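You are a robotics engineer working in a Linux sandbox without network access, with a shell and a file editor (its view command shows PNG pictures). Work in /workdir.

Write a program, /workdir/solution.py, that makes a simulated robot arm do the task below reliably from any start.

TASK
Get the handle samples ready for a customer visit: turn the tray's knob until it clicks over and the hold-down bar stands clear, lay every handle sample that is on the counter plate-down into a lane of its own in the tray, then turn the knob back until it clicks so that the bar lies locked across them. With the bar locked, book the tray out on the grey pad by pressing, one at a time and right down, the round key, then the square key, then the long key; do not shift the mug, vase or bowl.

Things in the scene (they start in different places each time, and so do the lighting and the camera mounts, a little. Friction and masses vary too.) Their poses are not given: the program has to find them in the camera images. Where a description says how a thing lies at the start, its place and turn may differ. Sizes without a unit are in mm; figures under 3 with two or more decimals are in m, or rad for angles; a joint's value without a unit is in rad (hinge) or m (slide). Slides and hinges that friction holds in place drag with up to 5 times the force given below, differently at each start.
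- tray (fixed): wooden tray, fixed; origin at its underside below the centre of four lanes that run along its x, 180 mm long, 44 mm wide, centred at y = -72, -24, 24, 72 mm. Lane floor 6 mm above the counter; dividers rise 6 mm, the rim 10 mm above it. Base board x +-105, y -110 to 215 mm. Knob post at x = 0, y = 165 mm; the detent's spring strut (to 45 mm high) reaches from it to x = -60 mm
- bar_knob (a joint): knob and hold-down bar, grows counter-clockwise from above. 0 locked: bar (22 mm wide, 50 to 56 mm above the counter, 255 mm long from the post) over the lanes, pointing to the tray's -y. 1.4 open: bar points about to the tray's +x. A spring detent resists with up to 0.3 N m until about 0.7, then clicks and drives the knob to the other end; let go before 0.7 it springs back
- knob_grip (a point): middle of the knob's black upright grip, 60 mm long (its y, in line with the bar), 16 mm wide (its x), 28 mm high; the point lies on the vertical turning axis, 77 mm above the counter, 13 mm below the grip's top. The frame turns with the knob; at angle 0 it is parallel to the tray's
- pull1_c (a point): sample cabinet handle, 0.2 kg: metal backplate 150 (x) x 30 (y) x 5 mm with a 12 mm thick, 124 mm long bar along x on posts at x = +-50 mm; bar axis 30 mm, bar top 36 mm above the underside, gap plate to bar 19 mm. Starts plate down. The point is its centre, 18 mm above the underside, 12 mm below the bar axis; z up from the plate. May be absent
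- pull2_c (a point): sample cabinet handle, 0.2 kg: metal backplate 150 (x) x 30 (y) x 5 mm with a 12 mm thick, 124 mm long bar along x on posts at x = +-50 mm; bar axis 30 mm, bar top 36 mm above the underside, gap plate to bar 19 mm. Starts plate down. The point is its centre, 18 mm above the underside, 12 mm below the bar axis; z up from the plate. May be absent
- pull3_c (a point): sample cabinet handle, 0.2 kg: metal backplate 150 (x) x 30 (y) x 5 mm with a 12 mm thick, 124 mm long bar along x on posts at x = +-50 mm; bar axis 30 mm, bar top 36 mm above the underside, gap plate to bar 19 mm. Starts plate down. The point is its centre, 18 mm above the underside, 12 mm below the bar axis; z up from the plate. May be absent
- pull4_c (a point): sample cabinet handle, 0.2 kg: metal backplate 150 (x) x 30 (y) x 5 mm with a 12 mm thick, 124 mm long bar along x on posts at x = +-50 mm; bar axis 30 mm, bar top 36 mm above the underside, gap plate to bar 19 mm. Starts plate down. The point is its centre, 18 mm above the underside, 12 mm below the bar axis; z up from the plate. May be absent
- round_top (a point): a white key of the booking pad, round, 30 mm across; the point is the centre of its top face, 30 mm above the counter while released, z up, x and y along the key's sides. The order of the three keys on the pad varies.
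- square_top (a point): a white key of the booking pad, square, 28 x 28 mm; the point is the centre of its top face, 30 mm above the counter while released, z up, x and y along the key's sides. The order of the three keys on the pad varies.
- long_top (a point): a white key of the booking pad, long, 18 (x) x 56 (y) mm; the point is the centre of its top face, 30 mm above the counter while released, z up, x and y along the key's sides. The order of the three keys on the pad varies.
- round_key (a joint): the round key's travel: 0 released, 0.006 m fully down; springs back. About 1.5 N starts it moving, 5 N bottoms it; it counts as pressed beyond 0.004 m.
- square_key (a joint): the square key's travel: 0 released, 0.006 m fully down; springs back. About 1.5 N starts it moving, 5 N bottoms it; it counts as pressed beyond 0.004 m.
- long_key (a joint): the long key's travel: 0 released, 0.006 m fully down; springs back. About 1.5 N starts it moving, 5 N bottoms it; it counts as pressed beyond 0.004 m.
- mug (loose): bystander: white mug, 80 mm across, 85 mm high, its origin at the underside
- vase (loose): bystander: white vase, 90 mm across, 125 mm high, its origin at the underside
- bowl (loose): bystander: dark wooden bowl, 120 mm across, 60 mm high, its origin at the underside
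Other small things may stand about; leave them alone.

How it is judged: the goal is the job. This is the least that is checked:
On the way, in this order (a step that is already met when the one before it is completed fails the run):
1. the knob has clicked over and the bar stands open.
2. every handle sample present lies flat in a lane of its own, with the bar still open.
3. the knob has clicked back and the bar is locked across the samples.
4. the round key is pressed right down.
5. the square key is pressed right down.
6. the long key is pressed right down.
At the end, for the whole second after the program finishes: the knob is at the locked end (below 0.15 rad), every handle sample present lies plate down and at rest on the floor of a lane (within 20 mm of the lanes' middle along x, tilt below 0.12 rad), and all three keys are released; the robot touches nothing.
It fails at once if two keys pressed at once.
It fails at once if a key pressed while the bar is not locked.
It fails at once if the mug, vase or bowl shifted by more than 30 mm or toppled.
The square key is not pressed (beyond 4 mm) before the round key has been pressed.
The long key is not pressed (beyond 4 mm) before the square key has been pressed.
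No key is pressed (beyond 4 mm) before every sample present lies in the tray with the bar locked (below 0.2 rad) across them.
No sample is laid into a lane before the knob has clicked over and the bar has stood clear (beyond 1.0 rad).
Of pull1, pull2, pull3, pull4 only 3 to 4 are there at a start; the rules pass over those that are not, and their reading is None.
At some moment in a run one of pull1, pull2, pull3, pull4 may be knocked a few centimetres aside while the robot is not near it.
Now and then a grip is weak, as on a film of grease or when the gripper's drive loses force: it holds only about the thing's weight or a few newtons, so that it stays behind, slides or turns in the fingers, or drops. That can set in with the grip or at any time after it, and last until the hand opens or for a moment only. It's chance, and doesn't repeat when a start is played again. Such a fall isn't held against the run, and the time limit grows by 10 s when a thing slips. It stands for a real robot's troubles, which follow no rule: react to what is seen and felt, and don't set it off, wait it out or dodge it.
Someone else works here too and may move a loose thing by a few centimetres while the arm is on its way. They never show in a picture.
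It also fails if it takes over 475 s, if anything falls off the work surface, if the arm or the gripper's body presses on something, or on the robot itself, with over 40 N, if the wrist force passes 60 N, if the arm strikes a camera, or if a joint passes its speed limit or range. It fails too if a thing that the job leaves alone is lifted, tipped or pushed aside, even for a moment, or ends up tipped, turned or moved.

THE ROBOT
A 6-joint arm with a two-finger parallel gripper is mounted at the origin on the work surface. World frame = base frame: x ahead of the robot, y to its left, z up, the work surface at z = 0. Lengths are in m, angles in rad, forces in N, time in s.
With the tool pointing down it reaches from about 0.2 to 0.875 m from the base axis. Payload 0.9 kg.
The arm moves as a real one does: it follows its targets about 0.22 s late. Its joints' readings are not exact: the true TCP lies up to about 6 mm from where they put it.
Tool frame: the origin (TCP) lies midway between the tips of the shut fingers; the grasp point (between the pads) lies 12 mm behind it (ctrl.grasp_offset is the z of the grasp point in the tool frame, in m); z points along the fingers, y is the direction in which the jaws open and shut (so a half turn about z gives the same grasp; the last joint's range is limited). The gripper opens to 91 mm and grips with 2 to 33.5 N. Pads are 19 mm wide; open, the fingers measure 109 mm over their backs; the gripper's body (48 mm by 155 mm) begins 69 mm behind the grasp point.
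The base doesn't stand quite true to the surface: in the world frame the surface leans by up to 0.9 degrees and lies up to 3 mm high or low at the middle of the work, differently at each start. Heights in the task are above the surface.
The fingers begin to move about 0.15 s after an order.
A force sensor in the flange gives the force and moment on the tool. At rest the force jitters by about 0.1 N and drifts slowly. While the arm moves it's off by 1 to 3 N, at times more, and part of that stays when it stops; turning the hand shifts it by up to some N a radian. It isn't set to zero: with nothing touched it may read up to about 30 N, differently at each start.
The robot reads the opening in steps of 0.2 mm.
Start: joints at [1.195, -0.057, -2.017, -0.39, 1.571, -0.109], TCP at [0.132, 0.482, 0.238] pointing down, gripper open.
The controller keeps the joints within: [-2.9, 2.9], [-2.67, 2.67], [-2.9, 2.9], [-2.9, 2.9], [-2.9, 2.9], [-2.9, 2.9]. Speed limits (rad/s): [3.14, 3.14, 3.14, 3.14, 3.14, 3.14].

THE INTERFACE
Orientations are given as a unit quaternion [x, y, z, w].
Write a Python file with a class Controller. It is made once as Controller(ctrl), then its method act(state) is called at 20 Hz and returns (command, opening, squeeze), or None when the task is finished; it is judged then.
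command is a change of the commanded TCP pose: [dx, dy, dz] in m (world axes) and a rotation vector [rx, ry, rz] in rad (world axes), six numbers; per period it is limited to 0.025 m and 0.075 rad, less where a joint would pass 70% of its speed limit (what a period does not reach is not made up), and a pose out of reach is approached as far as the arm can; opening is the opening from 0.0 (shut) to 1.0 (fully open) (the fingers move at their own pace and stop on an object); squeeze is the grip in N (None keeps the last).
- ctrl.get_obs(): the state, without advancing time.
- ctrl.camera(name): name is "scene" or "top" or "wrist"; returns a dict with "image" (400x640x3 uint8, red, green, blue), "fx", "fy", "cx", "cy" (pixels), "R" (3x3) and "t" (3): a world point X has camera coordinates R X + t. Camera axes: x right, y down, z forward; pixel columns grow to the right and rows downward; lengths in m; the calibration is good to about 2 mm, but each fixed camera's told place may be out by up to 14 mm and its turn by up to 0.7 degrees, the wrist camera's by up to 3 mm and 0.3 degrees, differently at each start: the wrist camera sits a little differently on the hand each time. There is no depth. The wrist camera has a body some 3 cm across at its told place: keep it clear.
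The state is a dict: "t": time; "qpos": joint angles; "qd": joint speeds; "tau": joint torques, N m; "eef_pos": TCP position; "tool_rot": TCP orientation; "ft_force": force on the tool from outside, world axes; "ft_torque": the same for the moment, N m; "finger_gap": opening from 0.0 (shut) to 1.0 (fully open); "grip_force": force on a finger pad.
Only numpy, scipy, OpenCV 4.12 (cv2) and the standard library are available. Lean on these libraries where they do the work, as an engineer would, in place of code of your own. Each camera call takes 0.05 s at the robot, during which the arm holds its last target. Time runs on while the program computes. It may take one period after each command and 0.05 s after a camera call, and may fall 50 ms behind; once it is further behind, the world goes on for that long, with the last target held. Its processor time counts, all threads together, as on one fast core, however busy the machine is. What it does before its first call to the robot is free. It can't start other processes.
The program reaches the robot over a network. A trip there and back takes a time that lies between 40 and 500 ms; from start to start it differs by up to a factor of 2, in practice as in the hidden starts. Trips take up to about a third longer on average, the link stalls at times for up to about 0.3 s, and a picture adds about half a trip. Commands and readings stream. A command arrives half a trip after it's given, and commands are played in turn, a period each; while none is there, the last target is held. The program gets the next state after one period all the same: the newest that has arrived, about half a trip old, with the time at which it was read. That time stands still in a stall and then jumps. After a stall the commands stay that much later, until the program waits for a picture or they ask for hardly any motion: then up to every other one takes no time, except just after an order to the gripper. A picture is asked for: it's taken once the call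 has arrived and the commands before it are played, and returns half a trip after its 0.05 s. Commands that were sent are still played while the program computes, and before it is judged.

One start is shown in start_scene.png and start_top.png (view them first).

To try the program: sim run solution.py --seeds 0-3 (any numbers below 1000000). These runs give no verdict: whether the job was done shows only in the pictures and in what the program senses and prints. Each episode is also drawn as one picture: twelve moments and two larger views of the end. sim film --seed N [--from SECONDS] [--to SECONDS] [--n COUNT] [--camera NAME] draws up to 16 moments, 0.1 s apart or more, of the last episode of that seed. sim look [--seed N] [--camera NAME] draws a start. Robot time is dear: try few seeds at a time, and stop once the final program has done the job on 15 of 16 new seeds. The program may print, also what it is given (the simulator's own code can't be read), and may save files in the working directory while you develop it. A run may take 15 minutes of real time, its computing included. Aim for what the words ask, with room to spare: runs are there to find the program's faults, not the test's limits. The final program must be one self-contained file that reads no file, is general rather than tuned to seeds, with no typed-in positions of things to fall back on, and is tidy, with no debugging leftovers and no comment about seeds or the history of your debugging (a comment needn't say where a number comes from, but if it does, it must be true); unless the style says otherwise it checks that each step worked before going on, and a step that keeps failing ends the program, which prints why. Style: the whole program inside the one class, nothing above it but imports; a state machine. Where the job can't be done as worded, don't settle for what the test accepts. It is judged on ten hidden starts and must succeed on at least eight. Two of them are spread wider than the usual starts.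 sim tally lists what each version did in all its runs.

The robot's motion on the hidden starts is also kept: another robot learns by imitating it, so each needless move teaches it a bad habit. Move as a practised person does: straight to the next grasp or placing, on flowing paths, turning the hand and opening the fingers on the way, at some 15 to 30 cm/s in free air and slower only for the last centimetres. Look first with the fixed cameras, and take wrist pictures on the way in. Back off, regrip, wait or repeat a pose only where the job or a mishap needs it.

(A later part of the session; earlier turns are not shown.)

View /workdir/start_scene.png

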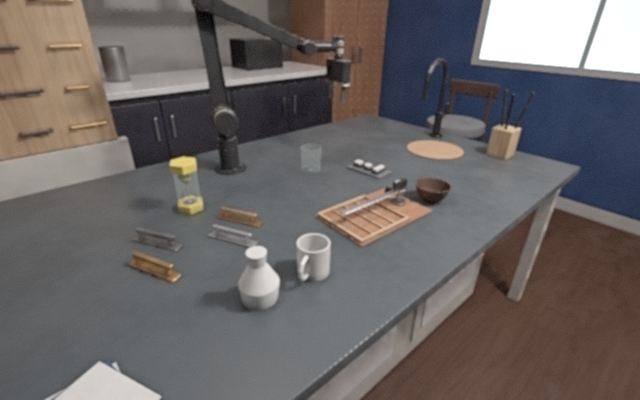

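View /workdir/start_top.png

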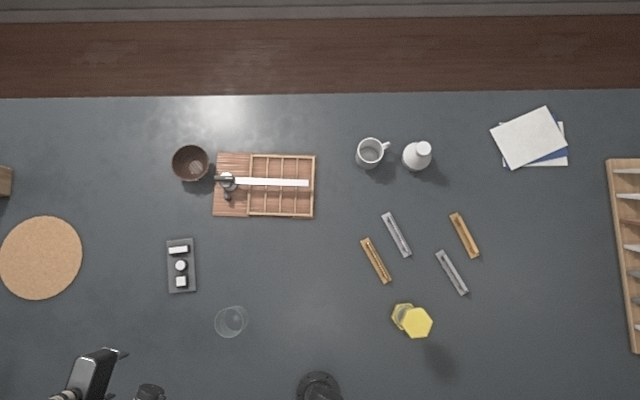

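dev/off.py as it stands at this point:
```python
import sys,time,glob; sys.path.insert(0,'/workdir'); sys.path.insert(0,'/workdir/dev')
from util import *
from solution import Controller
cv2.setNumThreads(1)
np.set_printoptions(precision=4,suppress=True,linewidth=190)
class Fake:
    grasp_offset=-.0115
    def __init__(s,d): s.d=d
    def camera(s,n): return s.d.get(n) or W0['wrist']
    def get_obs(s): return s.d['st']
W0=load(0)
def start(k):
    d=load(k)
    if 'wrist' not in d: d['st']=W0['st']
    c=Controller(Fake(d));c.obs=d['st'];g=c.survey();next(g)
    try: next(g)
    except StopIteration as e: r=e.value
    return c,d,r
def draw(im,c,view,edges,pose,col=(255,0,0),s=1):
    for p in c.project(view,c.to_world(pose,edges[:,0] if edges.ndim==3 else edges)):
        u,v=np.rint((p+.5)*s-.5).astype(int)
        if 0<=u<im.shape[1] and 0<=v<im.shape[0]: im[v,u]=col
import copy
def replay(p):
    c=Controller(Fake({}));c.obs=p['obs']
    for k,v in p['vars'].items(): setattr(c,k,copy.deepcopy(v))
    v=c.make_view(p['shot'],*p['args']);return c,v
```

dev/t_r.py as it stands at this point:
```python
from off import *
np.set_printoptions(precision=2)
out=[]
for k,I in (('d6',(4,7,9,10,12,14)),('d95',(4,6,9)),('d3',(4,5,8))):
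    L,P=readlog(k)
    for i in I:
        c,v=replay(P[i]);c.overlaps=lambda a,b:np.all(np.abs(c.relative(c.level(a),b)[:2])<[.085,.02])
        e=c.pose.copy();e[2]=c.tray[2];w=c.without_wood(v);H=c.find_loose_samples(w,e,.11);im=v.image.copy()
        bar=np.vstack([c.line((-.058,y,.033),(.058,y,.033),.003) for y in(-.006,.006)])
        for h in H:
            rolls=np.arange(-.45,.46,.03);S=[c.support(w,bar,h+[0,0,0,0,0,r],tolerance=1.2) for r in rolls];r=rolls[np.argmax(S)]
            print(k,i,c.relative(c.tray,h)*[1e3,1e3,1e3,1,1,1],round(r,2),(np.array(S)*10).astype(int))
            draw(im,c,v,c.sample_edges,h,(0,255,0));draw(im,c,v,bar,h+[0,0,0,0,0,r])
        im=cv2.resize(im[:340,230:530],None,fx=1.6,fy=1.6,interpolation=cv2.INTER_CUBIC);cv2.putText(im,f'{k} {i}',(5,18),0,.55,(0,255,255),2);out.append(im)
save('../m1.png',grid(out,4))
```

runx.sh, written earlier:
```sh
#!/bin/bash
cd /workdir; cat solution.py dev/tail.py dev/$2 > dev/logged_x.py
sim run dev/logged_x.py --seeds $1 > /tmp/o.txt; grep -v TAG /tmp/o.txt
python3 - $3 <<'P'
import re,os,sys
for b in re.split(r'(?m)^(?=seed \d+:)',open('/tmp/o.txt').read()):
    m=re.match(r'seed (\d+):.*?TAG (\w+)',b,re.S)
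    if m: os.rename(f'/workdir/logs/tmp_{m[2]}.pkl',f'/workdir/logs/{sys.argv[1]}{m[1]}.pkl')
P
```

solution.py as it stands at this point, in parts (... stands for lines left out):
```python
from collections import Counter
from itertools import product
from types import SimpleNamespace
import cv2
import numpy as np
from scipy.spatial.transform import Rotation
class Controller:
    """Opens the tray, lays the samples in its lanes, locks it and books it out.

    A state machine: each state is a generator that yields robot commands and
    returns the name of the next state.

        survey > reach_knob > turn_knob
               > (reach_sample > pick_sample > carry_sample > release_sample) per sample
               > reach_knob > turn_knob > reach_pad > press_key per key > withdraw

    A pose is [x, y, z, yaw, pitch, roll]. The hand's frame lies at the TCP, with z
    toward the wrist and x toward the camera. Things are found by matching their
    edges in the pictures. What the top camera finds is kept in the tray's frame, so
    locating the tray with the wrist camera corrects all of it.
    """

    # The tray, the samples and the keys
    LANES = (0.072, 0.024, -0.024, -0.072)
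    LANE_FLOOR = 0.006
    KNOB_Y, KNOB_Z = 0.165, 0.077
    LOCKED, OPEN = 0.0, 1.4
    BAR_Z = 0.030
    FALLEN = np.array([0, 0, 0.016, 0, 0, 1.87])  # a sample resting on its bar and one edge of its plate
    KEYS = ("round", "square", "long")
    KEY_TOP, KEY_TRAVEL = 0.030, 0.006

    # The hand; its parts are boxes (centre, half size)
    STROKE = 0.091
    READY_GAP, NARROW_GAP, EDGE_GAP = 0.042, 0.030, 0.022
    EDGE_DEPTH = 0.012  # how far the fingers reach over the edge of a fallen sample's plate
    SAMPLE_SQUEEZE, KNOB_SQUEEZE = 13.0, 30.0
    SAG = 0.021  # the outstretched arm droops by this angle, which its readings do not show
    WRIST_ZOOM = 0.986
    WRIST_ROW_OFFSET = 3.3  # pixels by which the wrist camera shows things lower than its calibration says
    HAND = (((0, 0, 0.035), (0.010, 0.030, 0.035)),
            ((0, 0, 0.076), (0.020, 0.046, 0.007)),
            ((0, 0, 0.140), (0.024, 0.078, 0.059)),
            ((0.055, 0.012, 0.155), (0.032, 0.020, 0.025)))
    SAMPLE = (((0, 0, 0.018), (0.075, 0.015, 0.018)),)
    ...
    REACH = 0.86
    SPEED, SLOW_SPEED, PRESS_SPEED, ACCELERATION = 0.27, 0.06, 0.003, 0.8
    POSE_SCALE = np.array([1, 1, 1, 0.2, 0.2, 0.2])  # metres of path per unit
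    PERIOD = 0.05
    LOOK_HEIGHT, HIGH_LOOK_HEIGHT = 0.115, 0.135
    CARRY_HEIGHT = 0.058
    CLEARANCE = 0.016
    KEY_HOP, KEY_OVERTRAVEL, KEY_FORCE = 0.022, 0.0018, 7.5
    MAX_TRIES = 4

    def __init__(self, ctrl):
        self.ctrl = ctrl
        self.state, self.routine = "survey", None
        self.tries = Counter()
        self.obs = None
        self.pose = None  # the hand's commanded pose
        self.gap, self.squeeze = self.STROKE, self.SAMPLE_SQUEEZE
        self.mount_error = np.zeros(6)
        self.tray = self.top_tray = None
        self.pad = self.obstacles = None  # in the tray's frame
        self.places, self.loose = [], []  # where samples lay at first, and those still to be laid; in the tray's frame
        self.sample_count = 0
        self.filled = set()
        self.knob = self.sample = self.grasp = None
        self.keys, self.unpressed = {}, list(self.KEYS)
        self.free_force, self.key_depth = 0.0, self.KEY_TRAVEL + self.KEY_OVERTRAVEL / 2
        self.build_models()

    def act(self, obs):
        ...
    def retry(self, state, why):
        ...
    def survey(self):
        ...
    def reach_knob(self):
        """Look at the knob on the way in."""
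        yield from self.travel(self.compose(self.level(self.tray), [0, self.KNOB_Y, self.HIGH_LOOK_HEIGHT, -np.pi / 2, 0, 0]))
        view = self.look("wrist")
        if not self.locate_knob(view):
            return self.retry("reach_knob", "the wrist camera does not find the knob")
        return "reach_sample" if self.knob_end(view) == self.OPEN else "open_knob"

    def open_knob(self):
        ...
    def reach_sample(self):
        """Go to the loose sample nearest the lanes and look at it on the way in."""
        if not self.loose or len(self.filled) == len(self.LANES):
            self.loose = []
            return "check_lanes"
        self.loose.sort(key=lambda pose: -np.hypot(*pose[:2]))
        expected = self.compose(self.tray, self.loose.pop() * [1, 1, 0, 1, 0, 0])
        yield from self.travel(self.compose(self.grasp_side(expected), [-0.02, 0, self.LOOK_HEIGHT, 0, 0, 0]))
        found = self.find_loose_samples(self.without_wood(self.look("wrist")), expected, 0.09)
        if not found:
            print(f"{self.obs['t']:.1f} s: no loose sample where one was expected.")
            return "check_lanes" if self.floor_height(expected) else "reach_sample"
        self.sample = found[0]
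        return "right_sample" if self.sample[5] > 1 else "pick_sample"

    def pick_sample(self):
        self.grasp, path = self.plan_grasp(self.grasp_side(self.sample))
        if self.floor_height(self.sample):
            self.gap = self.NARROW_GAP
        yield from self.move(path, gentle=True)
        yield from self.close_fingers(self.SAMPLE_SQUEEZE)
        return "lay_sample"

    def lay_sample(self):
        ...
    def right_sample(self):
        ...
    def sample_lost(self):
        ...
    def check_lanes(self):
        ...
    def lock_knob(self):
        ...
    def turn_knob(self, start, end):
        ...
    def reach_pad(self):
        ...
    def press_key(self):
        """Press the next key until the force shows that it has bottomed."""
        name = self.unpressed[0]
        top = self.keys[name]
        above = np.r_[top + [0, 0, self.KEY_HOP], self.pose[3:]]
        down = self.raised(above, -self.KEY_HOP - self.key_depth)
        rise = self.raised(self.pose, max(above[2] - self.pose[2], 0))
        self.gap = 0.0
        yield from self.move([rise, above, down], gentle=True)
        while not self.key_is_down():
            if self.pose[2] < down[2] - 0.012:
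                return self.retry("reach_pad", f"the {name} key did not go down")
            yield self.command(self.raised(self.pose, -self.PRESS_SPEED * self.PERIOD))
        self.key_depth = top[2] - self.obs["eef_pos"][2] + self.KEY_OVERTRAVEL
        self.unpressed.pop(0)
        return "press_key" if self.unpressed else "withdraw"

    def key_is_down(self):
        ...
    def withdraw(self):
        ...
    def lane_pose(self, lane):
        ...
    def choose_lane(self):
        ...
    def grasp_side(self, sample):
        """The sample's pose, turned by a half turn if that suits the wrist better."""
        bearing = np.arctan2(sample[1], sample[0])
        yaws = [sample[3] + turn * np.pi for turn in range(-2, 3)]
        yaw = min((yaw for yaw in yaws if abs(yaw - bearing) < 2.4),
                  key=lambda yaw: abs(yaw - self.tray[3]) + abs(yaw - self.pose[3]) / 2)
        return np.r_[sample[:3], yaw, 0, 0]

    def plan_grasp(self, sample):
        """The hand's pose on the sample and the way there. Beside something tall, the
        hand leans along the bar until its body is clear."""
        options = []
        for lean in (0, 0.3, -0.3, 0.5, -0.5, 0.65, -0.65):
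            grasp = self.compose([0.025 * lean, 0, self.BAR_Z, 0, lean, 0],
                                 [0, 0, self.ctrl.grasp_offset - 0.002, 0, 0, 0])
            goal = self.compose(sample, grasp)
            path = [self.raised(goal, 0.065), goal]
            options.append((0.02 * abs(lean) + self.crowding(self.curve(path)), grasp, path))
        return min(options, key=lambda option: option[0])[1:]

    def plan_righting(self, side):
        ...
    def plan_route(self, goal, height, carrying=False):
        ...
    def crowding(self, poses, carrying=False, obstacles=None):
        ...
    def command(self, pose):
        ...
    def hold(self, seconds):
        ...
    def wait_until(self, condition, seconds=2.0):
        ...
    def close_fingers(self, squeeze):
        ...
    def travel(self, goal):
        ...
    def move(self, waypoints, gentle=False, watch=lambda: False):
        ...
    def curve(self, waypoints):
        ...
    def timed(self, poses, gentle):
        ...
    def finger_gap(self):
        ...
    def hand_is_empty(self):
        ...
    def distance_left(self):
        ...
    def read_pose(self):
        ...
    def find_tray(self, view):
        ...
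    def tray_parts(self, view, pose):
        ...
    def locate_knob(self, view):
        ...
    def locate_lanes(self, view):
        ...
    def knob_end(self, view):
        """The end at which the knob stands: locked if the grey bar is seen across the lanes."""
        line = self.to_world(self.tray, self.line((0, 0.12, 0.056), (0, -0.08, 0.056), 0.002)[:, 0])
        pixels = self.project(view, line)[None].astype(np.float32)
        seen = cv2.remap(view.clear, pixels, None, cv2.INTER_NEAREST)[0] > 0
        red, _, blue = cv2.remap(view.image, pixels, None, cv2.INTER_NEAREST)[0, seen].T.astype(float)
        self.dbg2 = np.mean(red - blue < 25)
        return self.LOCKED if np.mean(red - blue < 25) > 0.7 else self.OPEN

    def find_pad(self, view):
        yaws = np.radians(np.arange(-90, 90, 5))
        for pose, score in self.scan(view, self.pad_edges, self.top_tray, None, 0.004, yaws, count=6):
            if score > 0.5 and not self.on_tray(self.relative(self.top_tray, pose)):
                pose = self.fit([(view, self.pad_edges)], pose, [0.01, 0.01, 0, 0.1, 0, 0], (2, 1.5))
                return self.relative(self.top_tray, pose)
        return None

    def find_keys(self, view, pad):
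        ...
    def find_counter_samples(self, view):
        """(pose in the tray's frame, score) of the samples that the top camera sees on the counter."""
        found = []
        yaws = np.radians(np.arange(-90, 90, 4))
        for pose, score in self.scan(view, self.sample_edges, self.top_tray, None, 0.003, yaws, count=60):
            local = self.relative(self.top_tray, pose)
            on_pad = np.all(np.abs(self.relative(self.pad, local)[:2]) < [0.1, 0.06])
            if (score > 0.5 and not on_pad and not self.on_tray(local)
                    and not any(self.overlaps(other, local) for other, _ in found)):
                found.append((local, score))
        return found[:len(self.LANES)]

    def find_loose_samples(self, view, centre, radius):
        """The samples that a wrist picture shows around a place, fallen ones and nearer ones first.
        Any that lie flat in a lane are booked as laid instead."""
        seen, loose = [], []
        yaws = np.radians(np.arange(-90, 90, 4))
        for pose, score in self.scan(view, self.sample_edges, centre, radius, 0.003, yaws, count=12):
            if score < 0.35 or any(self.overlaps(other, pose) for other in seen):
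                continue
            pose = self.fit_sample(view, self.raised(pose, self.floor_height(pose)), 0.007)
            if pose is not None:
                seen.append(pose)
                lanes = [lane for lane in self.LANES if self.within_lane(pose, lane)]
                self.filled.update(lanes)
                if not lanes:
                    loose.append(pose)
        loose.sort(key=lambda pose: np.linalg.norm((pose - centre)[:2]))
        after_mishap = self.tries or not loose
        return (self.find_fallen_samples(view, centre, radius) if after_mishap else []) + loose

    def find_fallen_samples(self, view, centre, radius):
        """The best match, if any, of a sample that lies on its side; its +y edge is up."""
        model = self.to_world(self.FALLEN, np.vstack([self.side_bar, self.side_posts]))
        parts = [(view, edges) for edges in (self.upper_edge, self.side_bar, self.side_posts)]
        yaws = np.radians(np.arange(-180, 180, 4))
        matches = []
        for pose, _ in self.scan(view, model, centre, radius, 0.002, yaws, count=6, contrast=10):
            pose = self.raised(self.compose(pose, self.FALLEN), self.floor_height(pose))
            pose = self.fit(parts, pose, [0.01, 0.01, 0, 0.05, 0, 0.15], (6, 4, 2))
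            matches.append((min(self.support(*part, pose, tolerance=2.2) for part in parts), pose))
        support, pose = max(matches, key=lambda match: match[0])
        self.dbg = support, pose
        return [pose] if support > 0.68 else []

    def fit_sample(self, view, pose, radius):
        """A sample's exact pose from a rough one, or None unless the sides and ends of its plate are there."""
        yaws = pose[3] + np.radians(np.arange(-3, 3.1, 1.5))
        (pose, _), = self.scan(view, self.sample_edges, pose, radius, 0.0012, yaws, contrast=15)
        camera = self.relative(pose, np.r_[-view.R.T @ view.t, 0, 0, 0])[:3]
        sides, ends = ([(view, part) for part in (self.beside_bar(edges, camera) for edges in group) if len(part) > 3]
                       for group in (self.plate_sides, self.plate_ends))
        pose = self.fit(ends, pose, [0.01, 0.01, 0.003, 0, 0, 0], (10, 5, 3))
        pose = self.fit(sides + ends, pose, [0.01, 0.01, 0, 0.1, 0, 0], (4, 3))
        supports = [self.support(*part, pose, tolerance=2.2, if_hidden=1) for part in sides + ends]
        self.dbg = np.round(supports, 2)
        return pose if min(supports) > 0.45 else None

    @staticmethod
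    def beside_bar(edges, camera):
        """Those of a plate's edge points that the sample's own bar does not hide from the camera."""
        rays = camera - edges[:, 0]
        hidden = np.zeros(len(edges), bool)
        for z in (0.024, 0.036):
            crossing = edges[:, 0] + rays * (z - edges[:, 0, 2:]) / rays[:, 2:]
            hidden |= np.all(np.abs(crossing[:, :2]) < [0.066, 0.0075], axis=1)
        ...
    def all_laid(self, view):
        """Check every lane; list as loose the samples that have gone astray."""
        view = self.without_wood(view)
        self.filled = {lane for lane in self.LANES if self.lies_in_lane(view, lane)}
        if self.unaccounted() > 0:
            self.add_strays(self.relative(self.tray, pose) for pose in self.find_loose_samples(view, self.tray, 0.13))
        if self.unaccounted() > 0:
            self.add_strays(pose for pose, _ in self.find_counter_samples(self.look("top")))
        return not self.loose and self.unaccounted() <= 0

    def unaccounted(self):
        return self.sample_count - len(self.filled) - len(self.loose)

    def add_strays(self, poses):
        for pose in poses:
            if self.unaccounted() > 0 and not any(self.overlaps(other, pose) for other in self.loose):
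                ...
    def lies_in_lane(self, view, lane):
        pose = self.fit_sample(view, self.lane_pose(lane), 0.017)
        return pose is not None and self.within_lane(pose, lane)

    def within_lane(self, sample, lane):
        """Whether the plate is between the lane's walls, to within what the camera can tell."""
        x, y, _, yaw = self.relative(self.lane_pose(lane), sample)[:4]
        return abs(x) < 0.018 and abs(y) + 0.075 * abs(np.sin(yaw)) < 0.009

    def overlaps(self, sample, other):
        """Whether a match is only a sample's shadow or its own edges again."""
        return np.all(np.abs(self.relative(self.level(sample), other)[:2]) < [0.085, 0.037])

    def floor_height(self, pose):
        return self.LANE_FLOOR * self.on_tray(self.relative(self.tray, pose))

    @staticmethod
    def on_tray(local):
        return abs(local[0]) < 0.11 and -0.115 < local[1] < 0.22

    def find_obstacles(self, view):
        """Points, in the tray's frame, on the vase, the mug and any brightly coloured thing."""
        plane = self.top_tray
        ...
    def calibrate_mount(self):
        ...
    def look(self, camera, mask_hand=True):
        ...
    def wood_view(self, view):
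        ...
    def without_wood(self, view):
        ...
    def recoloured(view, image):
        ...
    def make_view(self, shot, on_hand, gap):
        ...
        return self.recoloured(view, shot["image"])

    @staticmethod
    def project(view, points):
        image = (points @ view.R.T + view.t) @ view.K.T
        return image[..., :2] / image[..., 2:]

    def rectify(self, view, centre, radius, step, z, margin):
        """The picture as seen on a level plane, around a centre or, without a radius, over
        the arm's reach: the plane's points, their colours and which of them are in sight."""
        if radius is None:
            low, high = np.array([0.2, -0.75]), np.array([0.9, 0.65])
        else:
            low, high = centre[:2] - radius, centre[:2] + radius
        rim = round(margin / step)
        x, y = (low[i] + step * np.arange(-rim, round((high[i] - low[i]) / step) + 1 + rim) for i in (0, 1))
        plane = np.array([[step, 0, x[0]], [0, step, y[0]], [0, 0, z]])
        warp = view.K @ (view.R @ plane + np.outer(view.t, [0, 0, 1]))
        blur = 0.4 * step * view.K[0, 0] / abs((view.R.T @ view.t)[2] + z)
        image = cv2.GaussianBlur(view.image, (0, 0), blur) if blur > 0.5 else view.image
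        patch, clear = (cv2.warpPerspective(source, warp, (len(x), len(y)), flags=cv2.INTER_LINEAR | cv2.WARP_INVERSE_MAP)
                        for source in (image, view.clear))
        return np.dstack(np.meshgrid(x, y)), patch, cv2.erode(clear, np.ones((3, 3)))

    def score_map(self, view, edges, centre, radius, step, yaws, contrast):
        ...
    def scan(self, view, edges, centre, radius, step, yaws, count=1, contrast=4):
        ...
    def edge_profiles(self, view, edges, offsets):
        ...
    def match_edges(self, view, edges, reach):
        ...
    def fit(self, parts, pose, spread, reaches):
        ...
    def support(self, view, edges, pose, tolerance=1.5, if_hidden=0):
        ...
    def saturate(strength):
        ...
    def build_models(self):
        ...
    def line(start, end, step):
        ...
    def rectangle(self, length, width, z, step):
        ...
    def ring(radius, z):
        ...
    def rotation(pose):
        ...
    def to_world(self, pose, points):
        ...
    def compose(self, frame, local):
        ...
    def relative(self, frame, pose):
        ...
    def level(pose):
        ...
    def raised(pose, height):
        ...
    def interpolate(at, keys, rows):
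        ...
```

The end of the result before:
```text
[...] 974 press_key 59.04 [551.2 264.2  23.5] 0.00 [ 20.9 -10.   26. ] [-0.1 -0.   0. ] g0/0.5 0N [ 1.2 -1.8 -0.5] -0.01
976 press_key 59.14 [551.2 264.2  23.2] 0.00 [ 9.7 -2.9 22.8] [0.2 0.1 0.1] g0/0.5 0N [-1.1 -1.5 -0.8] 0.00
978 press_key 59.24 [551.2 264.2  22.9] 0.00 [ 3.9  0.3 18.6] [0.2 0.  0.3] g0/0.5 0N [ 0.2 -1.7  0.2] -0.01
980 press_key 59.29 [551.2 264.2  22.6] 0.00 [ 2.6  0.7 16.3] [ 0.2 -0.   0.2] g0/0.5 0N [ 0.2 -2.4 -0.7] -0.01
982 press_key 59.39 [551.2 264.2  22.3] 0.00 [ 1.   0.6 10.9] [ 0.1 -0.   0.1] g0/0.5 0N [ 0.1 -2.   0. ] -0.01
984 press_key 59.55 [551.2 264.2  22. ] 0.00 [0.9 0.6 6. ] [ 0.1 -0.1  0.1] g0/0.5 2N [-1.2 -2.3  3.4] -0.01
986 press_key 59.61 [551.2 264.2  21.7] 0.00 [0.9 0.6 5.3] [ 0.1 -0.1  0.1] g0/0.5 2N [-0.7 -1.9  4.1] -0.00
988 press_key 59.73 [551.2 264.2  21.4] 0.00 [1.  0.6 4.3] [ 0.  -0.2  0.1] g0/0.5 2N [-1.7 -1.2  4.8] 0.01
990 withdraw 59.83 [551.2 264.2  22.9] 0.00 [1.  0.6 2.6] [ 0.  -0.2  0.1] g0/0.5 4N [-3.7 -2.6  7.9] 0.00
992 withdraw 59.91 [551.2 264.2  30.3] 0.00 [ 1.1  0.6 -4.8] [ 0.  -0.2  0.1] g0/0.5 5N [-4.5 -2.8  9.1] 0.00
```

```bash
cd /workdir && python3 - <<'P'
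s=open('solution.py').read()
def rep(a,b):
    global s
    assert s.count(a)==1,(a,s.count(a))
    s=s.replace(a,b)
def between(a,b,new):
    global s
    i=s.index(a);j=s.index(b,i);s=s[:i]+new+s[j:]
rep('''        while not self.key_is_down():
''','''        yield from self.wait_until(self.key_is_down, 0.7)
        while not self.key_is_down():
''')
rep("self.KEY_TRAVEL + self.KEY_OVERTRAVEL / 2","self.KEY_TRAVEL + self.KEY_OVERTRAVEL")
rep("0.022, 0.0018, 7.5","0.022, 0.0025, 7.5")
rep("READY_GAP, NARROW_GAP, EDGE_GAP = 0.042, 0.030, 0.022","READY_GAP, EDGE_GAP = 0.042, 0.022")
rep("    LANE_FLOOR = 0.006\n","    LANE_FLOOR, DIVIDER_TOP = 0.006, 0.012\n")
rep('''        self.grasp, path = self.plan_grasp(self.grasp_side(self.sample))
        if self.floor_height(self.sample):
            self.gap = self.NARROW_GAP
''','''        self.grasp, path = self.plan_grasp(self.grasp_side(self.clear_of_laid(self.sample)))
''')
rep('''    def plan_grasp(self, sample):''','''    def clear_of_laid(self, sample):
        """A stray's pose, shifted a little if a finger would come down on the bar of a laid sample."""
        local = self.relative(self.tray, sample)
        offsets = local[1] - np.array(list(self.filled))
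        local[1] += self.on_tray(local) * np.sign(offsets) @ np.clip(0.038 - np.abs(offsets), 0, 0.011)
        return self.compose(self.tray, local)

    def plan_grasp(self, sample):''')
rep('"check_lanes" if self.floor_height(expected) else','"check_lanes" if self.over_tray(expected) else')
rep("self.FALLEN), self.floor_height(pose))","self.FALLEN), self.LANE_FLOOR * self.over_tray(pose))")
rep('''    def floor_height(self, pose):
        return self.LANE_FLOOR * self.on_tray(''','''    def over_tray(self, pose):
        return self.on_tray(''')
rep("[-0.02, 0, self.LOOK_HEIGHT","[-0.015, 0, self.LOOK_HEIGHT")
between('        seen, loose = [], []','        loose.sort(key','''        yaws = np.radians(np.arange(-90, 90, 4))
        fits = [self.fit_sample(view, self.raised(pose, self.DIVIDER_TOP * self.over_tray(pose)), 0.009)
                for pose, score in self.scan(view, self.sample_edges, centre, radius, 0.003, yaws, count=12) if score > 0.35]
        seen, loose = [], []
        for support, pose in sorted(fits, key=lambda fit: -fit[0]):
            width = 0.022 if self.over_tray(pose) else self.SHADOW_WIDTH
            if support > self.MIN_SUPPORT and not any(self.overlaps(other, pose, width) for other in seen):
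                seen.append(pose)
                lanes = [lane for lane in self.LANES if self.within_lane(pose, lane)]
                self.filled.update(lanes)
                if not lanes:
                    loose.append(pose)
''')
rep('''or None unless the sides and ends of its plate are there."""''','''and how well the worst of its plate's four edges shows."""''')
between('        supports = [self.support(*part, pose, tolerance=2.2, if_hidden=1)','    @staticmethod\n    def beside_bar','''        return min(self.support(*part, pose, tolerance=2.2, if_hidden=1) for part in sides + ends), pose

''')
rep('''        pose = self.fit_sample(view, self.lane_pose(lane), 0.017)
        return pose is not None and self.within_lane(pose, lane)''','''        support, pose = self.fit_sample(view, self.lane_pose(lane), 0.017)
        return support > self.MIN_SUPPORT and self.within_lane(pose, lane)''')
rep("def overlaps(self, sample, other):","def overlaps(self, sample, other, width=SHADOW_WIDTH):")
rep("< [0.085, 0.037])","< [0.085, width])")
rep("    # Motion\n","    # Matching\n    MIN_SUPPORT = 0.45\n    SHADOW_WIDTH = 0.037  # a sample and its shadow reach this far from its middle\n\n    # Motion\n")
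open('solution.py','w').write(s)
P
cat > dev/t_r.py <<'P'
from off import *
np.set_printoptions(precision=2)
out=[];odd=[]
for k in sys.argv[1:]:
    L,P=readlog(k)
    for i,p in enumerate(P):
        if not(p['args'][0] and p['state'] in('reach_sample','check_lanes')): continue
        c,v=replay(p);c.tries['x']=1;c.filled=set();F=[];f=c.fit_sample
        def g(*a): r=f(*a);F.append(r);return r
        c.fit_sample=g
        e=c.pose.copy();e[2]=c.tray[2];w=c.without_wood(v);t=time.process_time();H=c.find_loose_samples(w,e,.09 if p['state']=='reach_sample' else .13);im=v.image.copy()
        print(k,i,p['state'][:5],f'{time.process_time()-t:.2f}s',sorted(c.filled),[(tuple(np.round(c.relative(c.tray,h)[:3]*1e3).astype(int).tolist()),[round(float(s),2) for s,q in F if q is h]) for h in H])
        if not(c.over_tray(e) or len(H)!=1): continue
        if not H and p['state']=='check_lanes': continue
        for h in H: draw(im,c,v,c.sample_edges if h[5]<1 else c.upper_edge,h,(0,255,0))
        im=im[:340,200:540].copy();cv2.putText(im,f'{k} {i}',(5,18),0,.55,(0,255,255),2);out.append(im)
save('../m1.png',grid(out[:30],6))
P
cd dev; python3 t_r.py d6 d95 d3 11 110 118 129
```

View /workdir/m1.png

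```text
d6 3 reach 0.28s [] [((-28, -341, -1), [0.98])]
d6 4 reach 0.33s [-0.024] []
d6 5 check 0.54s [-0.024] []
d6 6 reach 0.29s [] [((-239, -309, -1), [0.94])]
d6 7 reach 0.29s [] [((-54, -436, -3), [0.95])]
d6 8 reach 0.29s [] [((-56, -433, -3), [0.92])]
d6 9 reach 0.44s [-0.024] [((-29, -43, 12), [0.93]), ((29, 71, 13), [0.8])]
d6 10 check 0.53s [0.072] [((-29, -42, 20), [0.94])]
d6 12 reach 0.36s [] [((-30, -42, 18), [0.98])]
d6 13 check 0.55s [0.072] [((-29, -42, 20), [0.93])]
d6 14 reach 0.41s [-0.024, 0.072] [((-30, -42, 18), [0.98])]
d6 15 check 0.52s [0.072] [((-29, -42, 20), [0.96])]
d95 3 reach 0.29s [] [((-112, -289, -1), [0.92])]
d95 4 reach 0.30s [] [((-37, -47, 12), [0.93])]
d95 5 reach 0.32s [] [((51, -327, -2), [0.89])]
d95 6 reach 0.40s [0.072] []
d95 7 reach 0.28s [] [((-41, -450, -1), [0.92])]
d95 8 reach 0.28s [] [((-42, -449, -1), [0.94])]
d95 9 reach 0.45s [-0.072, 0.024] []
d95 10 reach 0.28s [] [((-185, -485, -3), [0.94])]
d95 11 reach 0.44s [-0.072, 0.024] []
d95 12 check 0.55s [-0.072, 0.072] [((2, -12, 22), []), ((-1, 38, 13), [0.72])]
d95 13 reach 0.46s [-0.072, 0.024, 0.072] [((1, -11, 22), []), ((-30, 5, 3), [0.71])]
d95 14 check 0.54s [-0.072, 0.024, 0.072] [((1, -11, 22), [])]
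d95 15 reach 0.45s [-0.072, 0.024, 0.072] [((2, -11, 22), []), ((-30, 5, 3), [0.75])]
d95 16 check 0.55s [-0.072, 0.024, 0.072] [((1, -11, 22), [])]
d95 18 reach 0.32s [] []
d95 19 check 0.54s [-0.072, 0.024, 0.072] [((1, -11, 22), [])]
d3 3 reach 0.32s [] [((170, -199, 1), [0.94])]
d3 4 reach 0.40s [] [((74, -74, 15), [0.95])]
d3 5 reach 0.37s [] [((73, -73, 13), [0.96])]
d3 6 reach 0.30s [] [((-69, -293, -1), [0.94])]
d3 7 reach 0.30s [] [((78, -378, -1), [0.96])]
d3 8 reach 0.44s [-0.024] [((20, -137, 0), [0.98])]
d3 9 check 0.55s [-0.072, -0.024, 0.024] []
11 3 reach 0.30s [] [((15, -165, 4), [0.92])]
11 5 reach 0.30s [] [((162, -390, 2), [0.96])]
11 6 reach 0.30s [] [((29, -491, 2), [0.97])]
11 7 check 0.52s [-0.072, -0.024, 0.024] []
11 9 reach 0.44s [-0.024, 0.024] []
11 10 reach 0.26s [] []
11 11 reach 0.35s [] []
11 12 check 0.53s [-0.072, -0.024, 0.072] []
110 3 reach 0.28s [] [((-160, -191, -3), [0.93])]
110 4 reach 0.30s [] [((-129, -361, -5), [0.96])]
110 5 reach 0.29s [] [((-256, -463, -7), [0.86])]
110 6 check 0.52s [-0.072, -0.024, 0.024] []
118 3 reach 0.29s [] [((-8, -268, -3), [0.92])]
118 4 reach 0.28s [] [((-155, -276, -1), [0.91])]
118 5 reach 0.32s [] [((-88, -439, -4), [0.98])]
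118 6 reach 0.27s [] [((-200, -460, -4), [0.93])]
118 7 check 0.52s [-0.072, -0.024, 0.024, 0.072] []
129 3 reach 0.27s [] [((65, -251, -1), [0.95])]
129 4 reach 0.31s [] [((-160, -346, -4), [0.82]), ((-90, -430, -1), [0.96])]
129 5 reach 0.29s [] [((-89, -427, -4), [0.9])]
129 6 reach 0.27s [] [((-36, -554, -5), [0.89])]
129 7 check 0.53s [-0.072, -0.024, 0.024, 0.072] []
```

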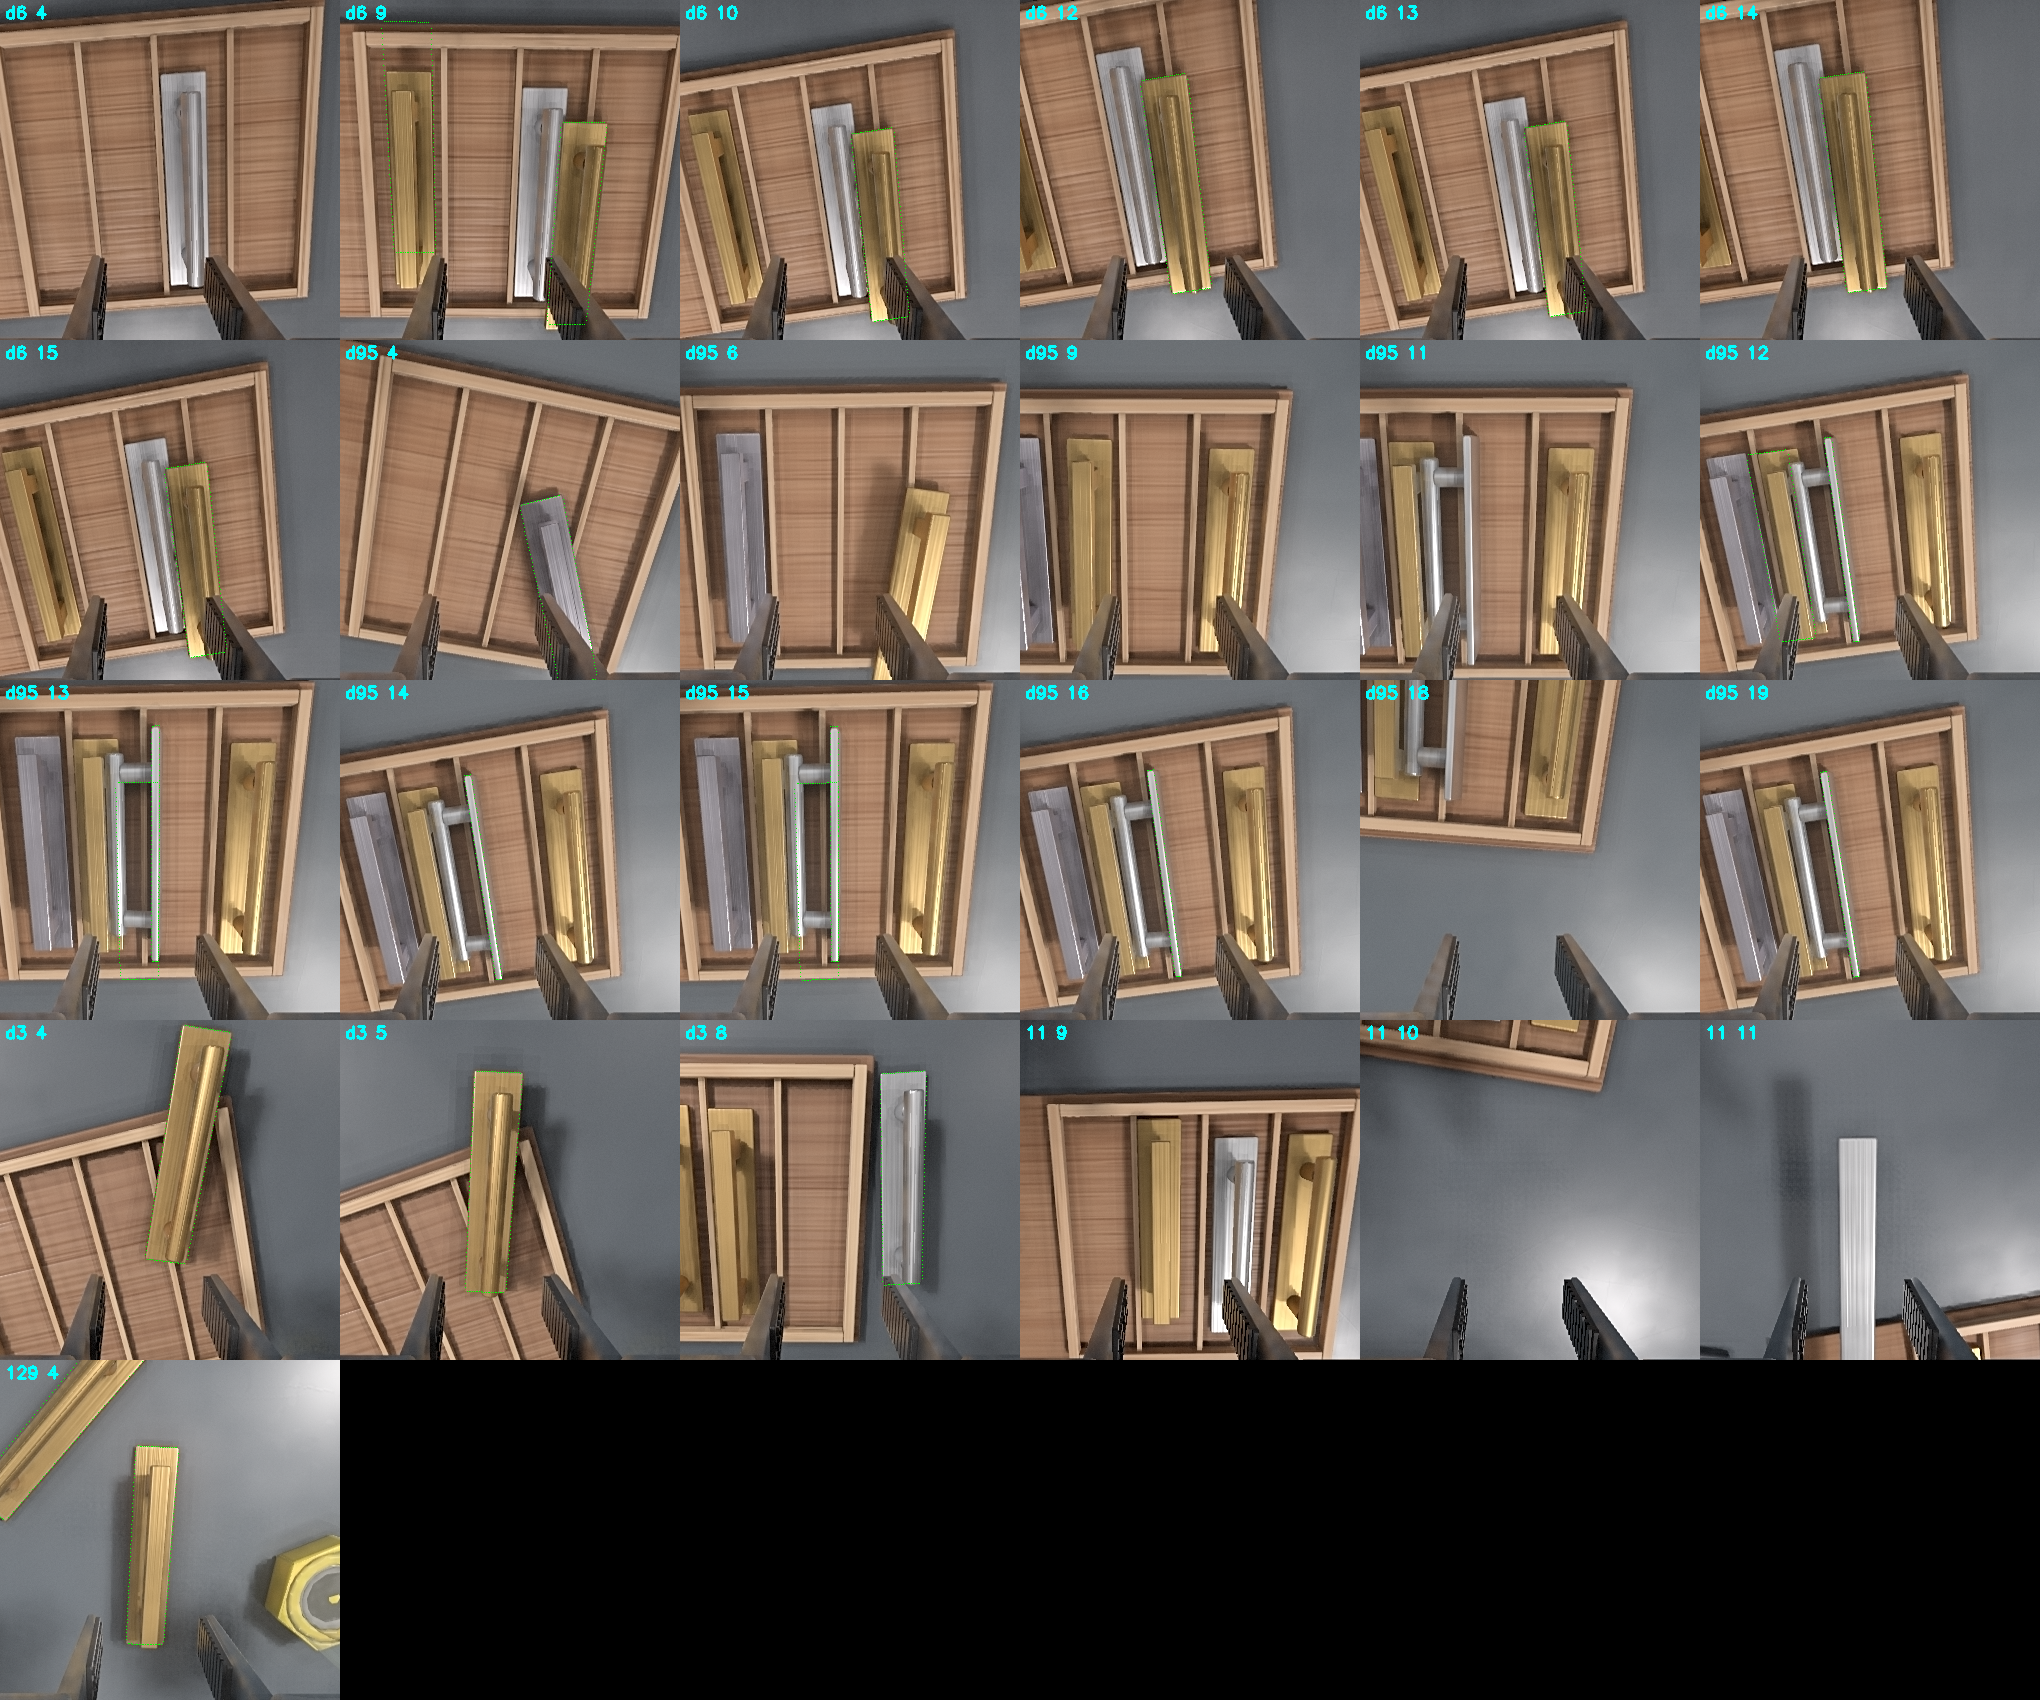

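```bash
cd /workdir && python3 - <<'P'
s=open('solution.py').read()
def rep(a,b):
    global s
    assert s.count(a)==1,(a,s.count(a))
    s=s.replace(a,b)
def between(a,b,new):
    global s
    i=s.index(a);j=s.index(b,i);s=s[:i]+new+s[j:]
between('        line = self.to_world(self.tray, self.line((0, 0.12','    def find_pad(','''        red, _, blue = self.colours_along(view, self.tray, (0, 0.12, 0.056), (0, -0.08, 0.056)).T
        return self.LOCKED if np.mean(red - blue < 25) > 0.7 else self.OPEN

''')
rep('''    def rectify(self''','''    def colours_along(self, view, pose, start, end):
        """The colours seen along a line that is given in a pose's frame."""
        pixels = self.project(view, self.to_world(pose, self.line(start, end, 0.002)[:, 0]))[None].astype(np.float32)
        seen = cv2.remap(view.clear, pixels, None, cv2.INTER_NEAREST)[0] > 0
        return cv2.remap(view.image, pixels, None, cv2.INTER_NEAREST)[0, seen].astype(float)

    def rectify(self''')
rep('''            if support > self.MIN_SUPPORT and not any(self.overlaps(other, pose, width) for other in seen):
''','''            wood = ~self.colours_along(view, pose, (-0.072, 0, 0.015), (0.072, 0, 0.015)).any(axis=1)
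            if (support > self.MIN_SUPPORT and wood.sum() < 9
                    and not any(self.overlaps(other, pose, width) for other in seen)):
''')
between('        self.filled = {lane for lane in self.LANES if self.lies_in_lane','    def unaccounted','''        booked, self.filled = self.filled, {lane for lane in self.LANES if self.lies_in_lane(view, lane)}
        if self.unaccounted() > 0:
            self.add_strays(self.relative(self.tray, pose) for pose in self.find_loose_samples(view, self.tray, 0.13))
        if self.unaccounted() > 0 and any(map(self.on_tray, self.loose)):
            self.filled |= booked  # a stray can hide a laid sample
        if self.unaccounted() > 0:
            self.add_strays(pose for pose, _ in self.find_counter_samples(self.look("top")))
        return not self.loose and self.unaccounted() <= 0

''')
open('solution.py','w').write(s)
P
cat > dev/tail_tip.py <<'P'

Base2=Controller
class Controller(Base2):
    tipped=set()
    def lay_sample(s):
        i=len(s.filled)
        if i in (0,2) and i not in s.tipped:
            s.tipped.add(i)
            here=s.pose.copy()
            if i==2:
                here=s.compose(s.level(s.tray),[0,-0.068,0.032,0,0,0])
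                yield from s.move([s.raised(s.pose,.06),s.raised(here,.06)],gentle=True)
            r=-1 if i==2 or np.cos(here[3])>0 else 1
            goal=here+[0,0,.022,0,0,.95*r]
            yield from s.move([s.raised(here,.05),s.raised(goal,.025),goal],gentle=True)
            yield from s.hold(.4)
            s.gap=.03
            yield from s.hold(.4)
            yield from s.move([s.compose(goal,[0,0,.06,0,0,0]),s.raised(here,.11)])
            yield from s.hold(.8)
            print(f"{s.obs['t']:.1f} INJECT tip {i}")
            return s.sample_lost()
        return (yield from super().lay_sample())
P
cd dev; python3 t_r.py d6 d95 d3 | cut -c1-150 | grep -E "d6 (9|1)|d95 1[1-5]|d3"; cd ..; dev/runx.sh 99,103 tail_tip.py t
```

```text
d6 9 reach 0.45s [0.072] [((-29, -43, 12), [0.93])]
d6 10 check 0.55s [0.072] [((-29, -42, 20), [0.94])]
d6 12 reach 0.37s [] [((-30, -42, 18), [0.98])]
d6 13 check 0.53s [0.072] [((-29, -42, 20), [0.93])]
d6 14 reach 0.40s [-0.024, 0.072] [((-30, -42, 18), [0.98])]
d6 15 check 0.53s [0.072] [((-29, -42, 20), [0.96])]
d95 11 reach 0.45s [-0.072] []
d95 12 check 0.55s [-0.072, 0.072] [((2, -12, 22), []), ((-1, 38, 13), [0.72])]
d95 13 reach 0.45s [-0.072, 0.024, 0.072] [((1, -11, 22), [])]
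d95 14 check 0.54s [-0.072, 0.024, 0.072] [((1, -11, 22), [])]
d95 15 reach 0.43s [-0.072, 0.024, 0.072] [((2, -11, 22), [])]
d3 3 reach 0.32s [] [((170, -199, 1), [0.94])]
d3 4 reach 0.40s [] [((74, -74, 15), [0.95])]
d3 5 reach 0.37s [] [((73, -73, 13), [0.96])]
d3 6 reach 0.29s [] [((-69, -293, -1), [0.94])]
d3 7 reach 0.29s [] [((78, -378, -1), [0.96])]
d3 8 reach 0.43s [-0.024] [((20, -137, 0), [0.98])]
d3 9 check 0.54s [-0.072, -0.024, 0.024] []
seed 99: ran (81.95 s, 4.02 s of it while the program computed)
  peaks (forces smoothed over 0.04 s; joint_speed as a share of its limit): {'wrist_N': 18.95, 'joint_speed': 0.53}; upsets: ['pull1 was moved 22 mm at 12.5 s', 'pull3 knocked at 30.9 s']
  printed:
    18.8 INJECT tip 0
    18.8 s: sample 1 slipped from the fingers; trying again.
    45.2 INJECT tip 2
    45.2 s: sample 3 slipped from the fingers; trying again.
    46.6 s: no loose sample where one was expected.
    49.0 s: not every sample lies in a lane; trying again.
    55.5 s: sample 4 slipped from the fingers; trying again.
    The samples are locked in the tray and the tray is booked out.
seed 103: ran (60.74 s, 2.44 s of it while the program computed)
  peaks (forces smoothed over 0.04 s; joint_speed as a share of its limit): {'wrist_N': 21.88, 'joint_speed': 0.47}; upsets: ['pull1 was moved 18 mm at 11.6 s', 'pull3 knocked at 21.9 s']
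  printed:
    18.1 INJECT tip 0
    18.1 s: sample 1 slipped from the fingers; trying again.
    42.6 INJECT tip 2
    42.6 s: sample 3 slipped from the fingers; trying again.
    44.0 s: no loose sample where one was expected.
    The samples are locked in the tray and the tray is booked out.
seed 99 drawn, picture: /workdir/pics/film_165_99.png
seed 103 drawn, picture: /workdir/pics/film_165_103.png
2 run
```

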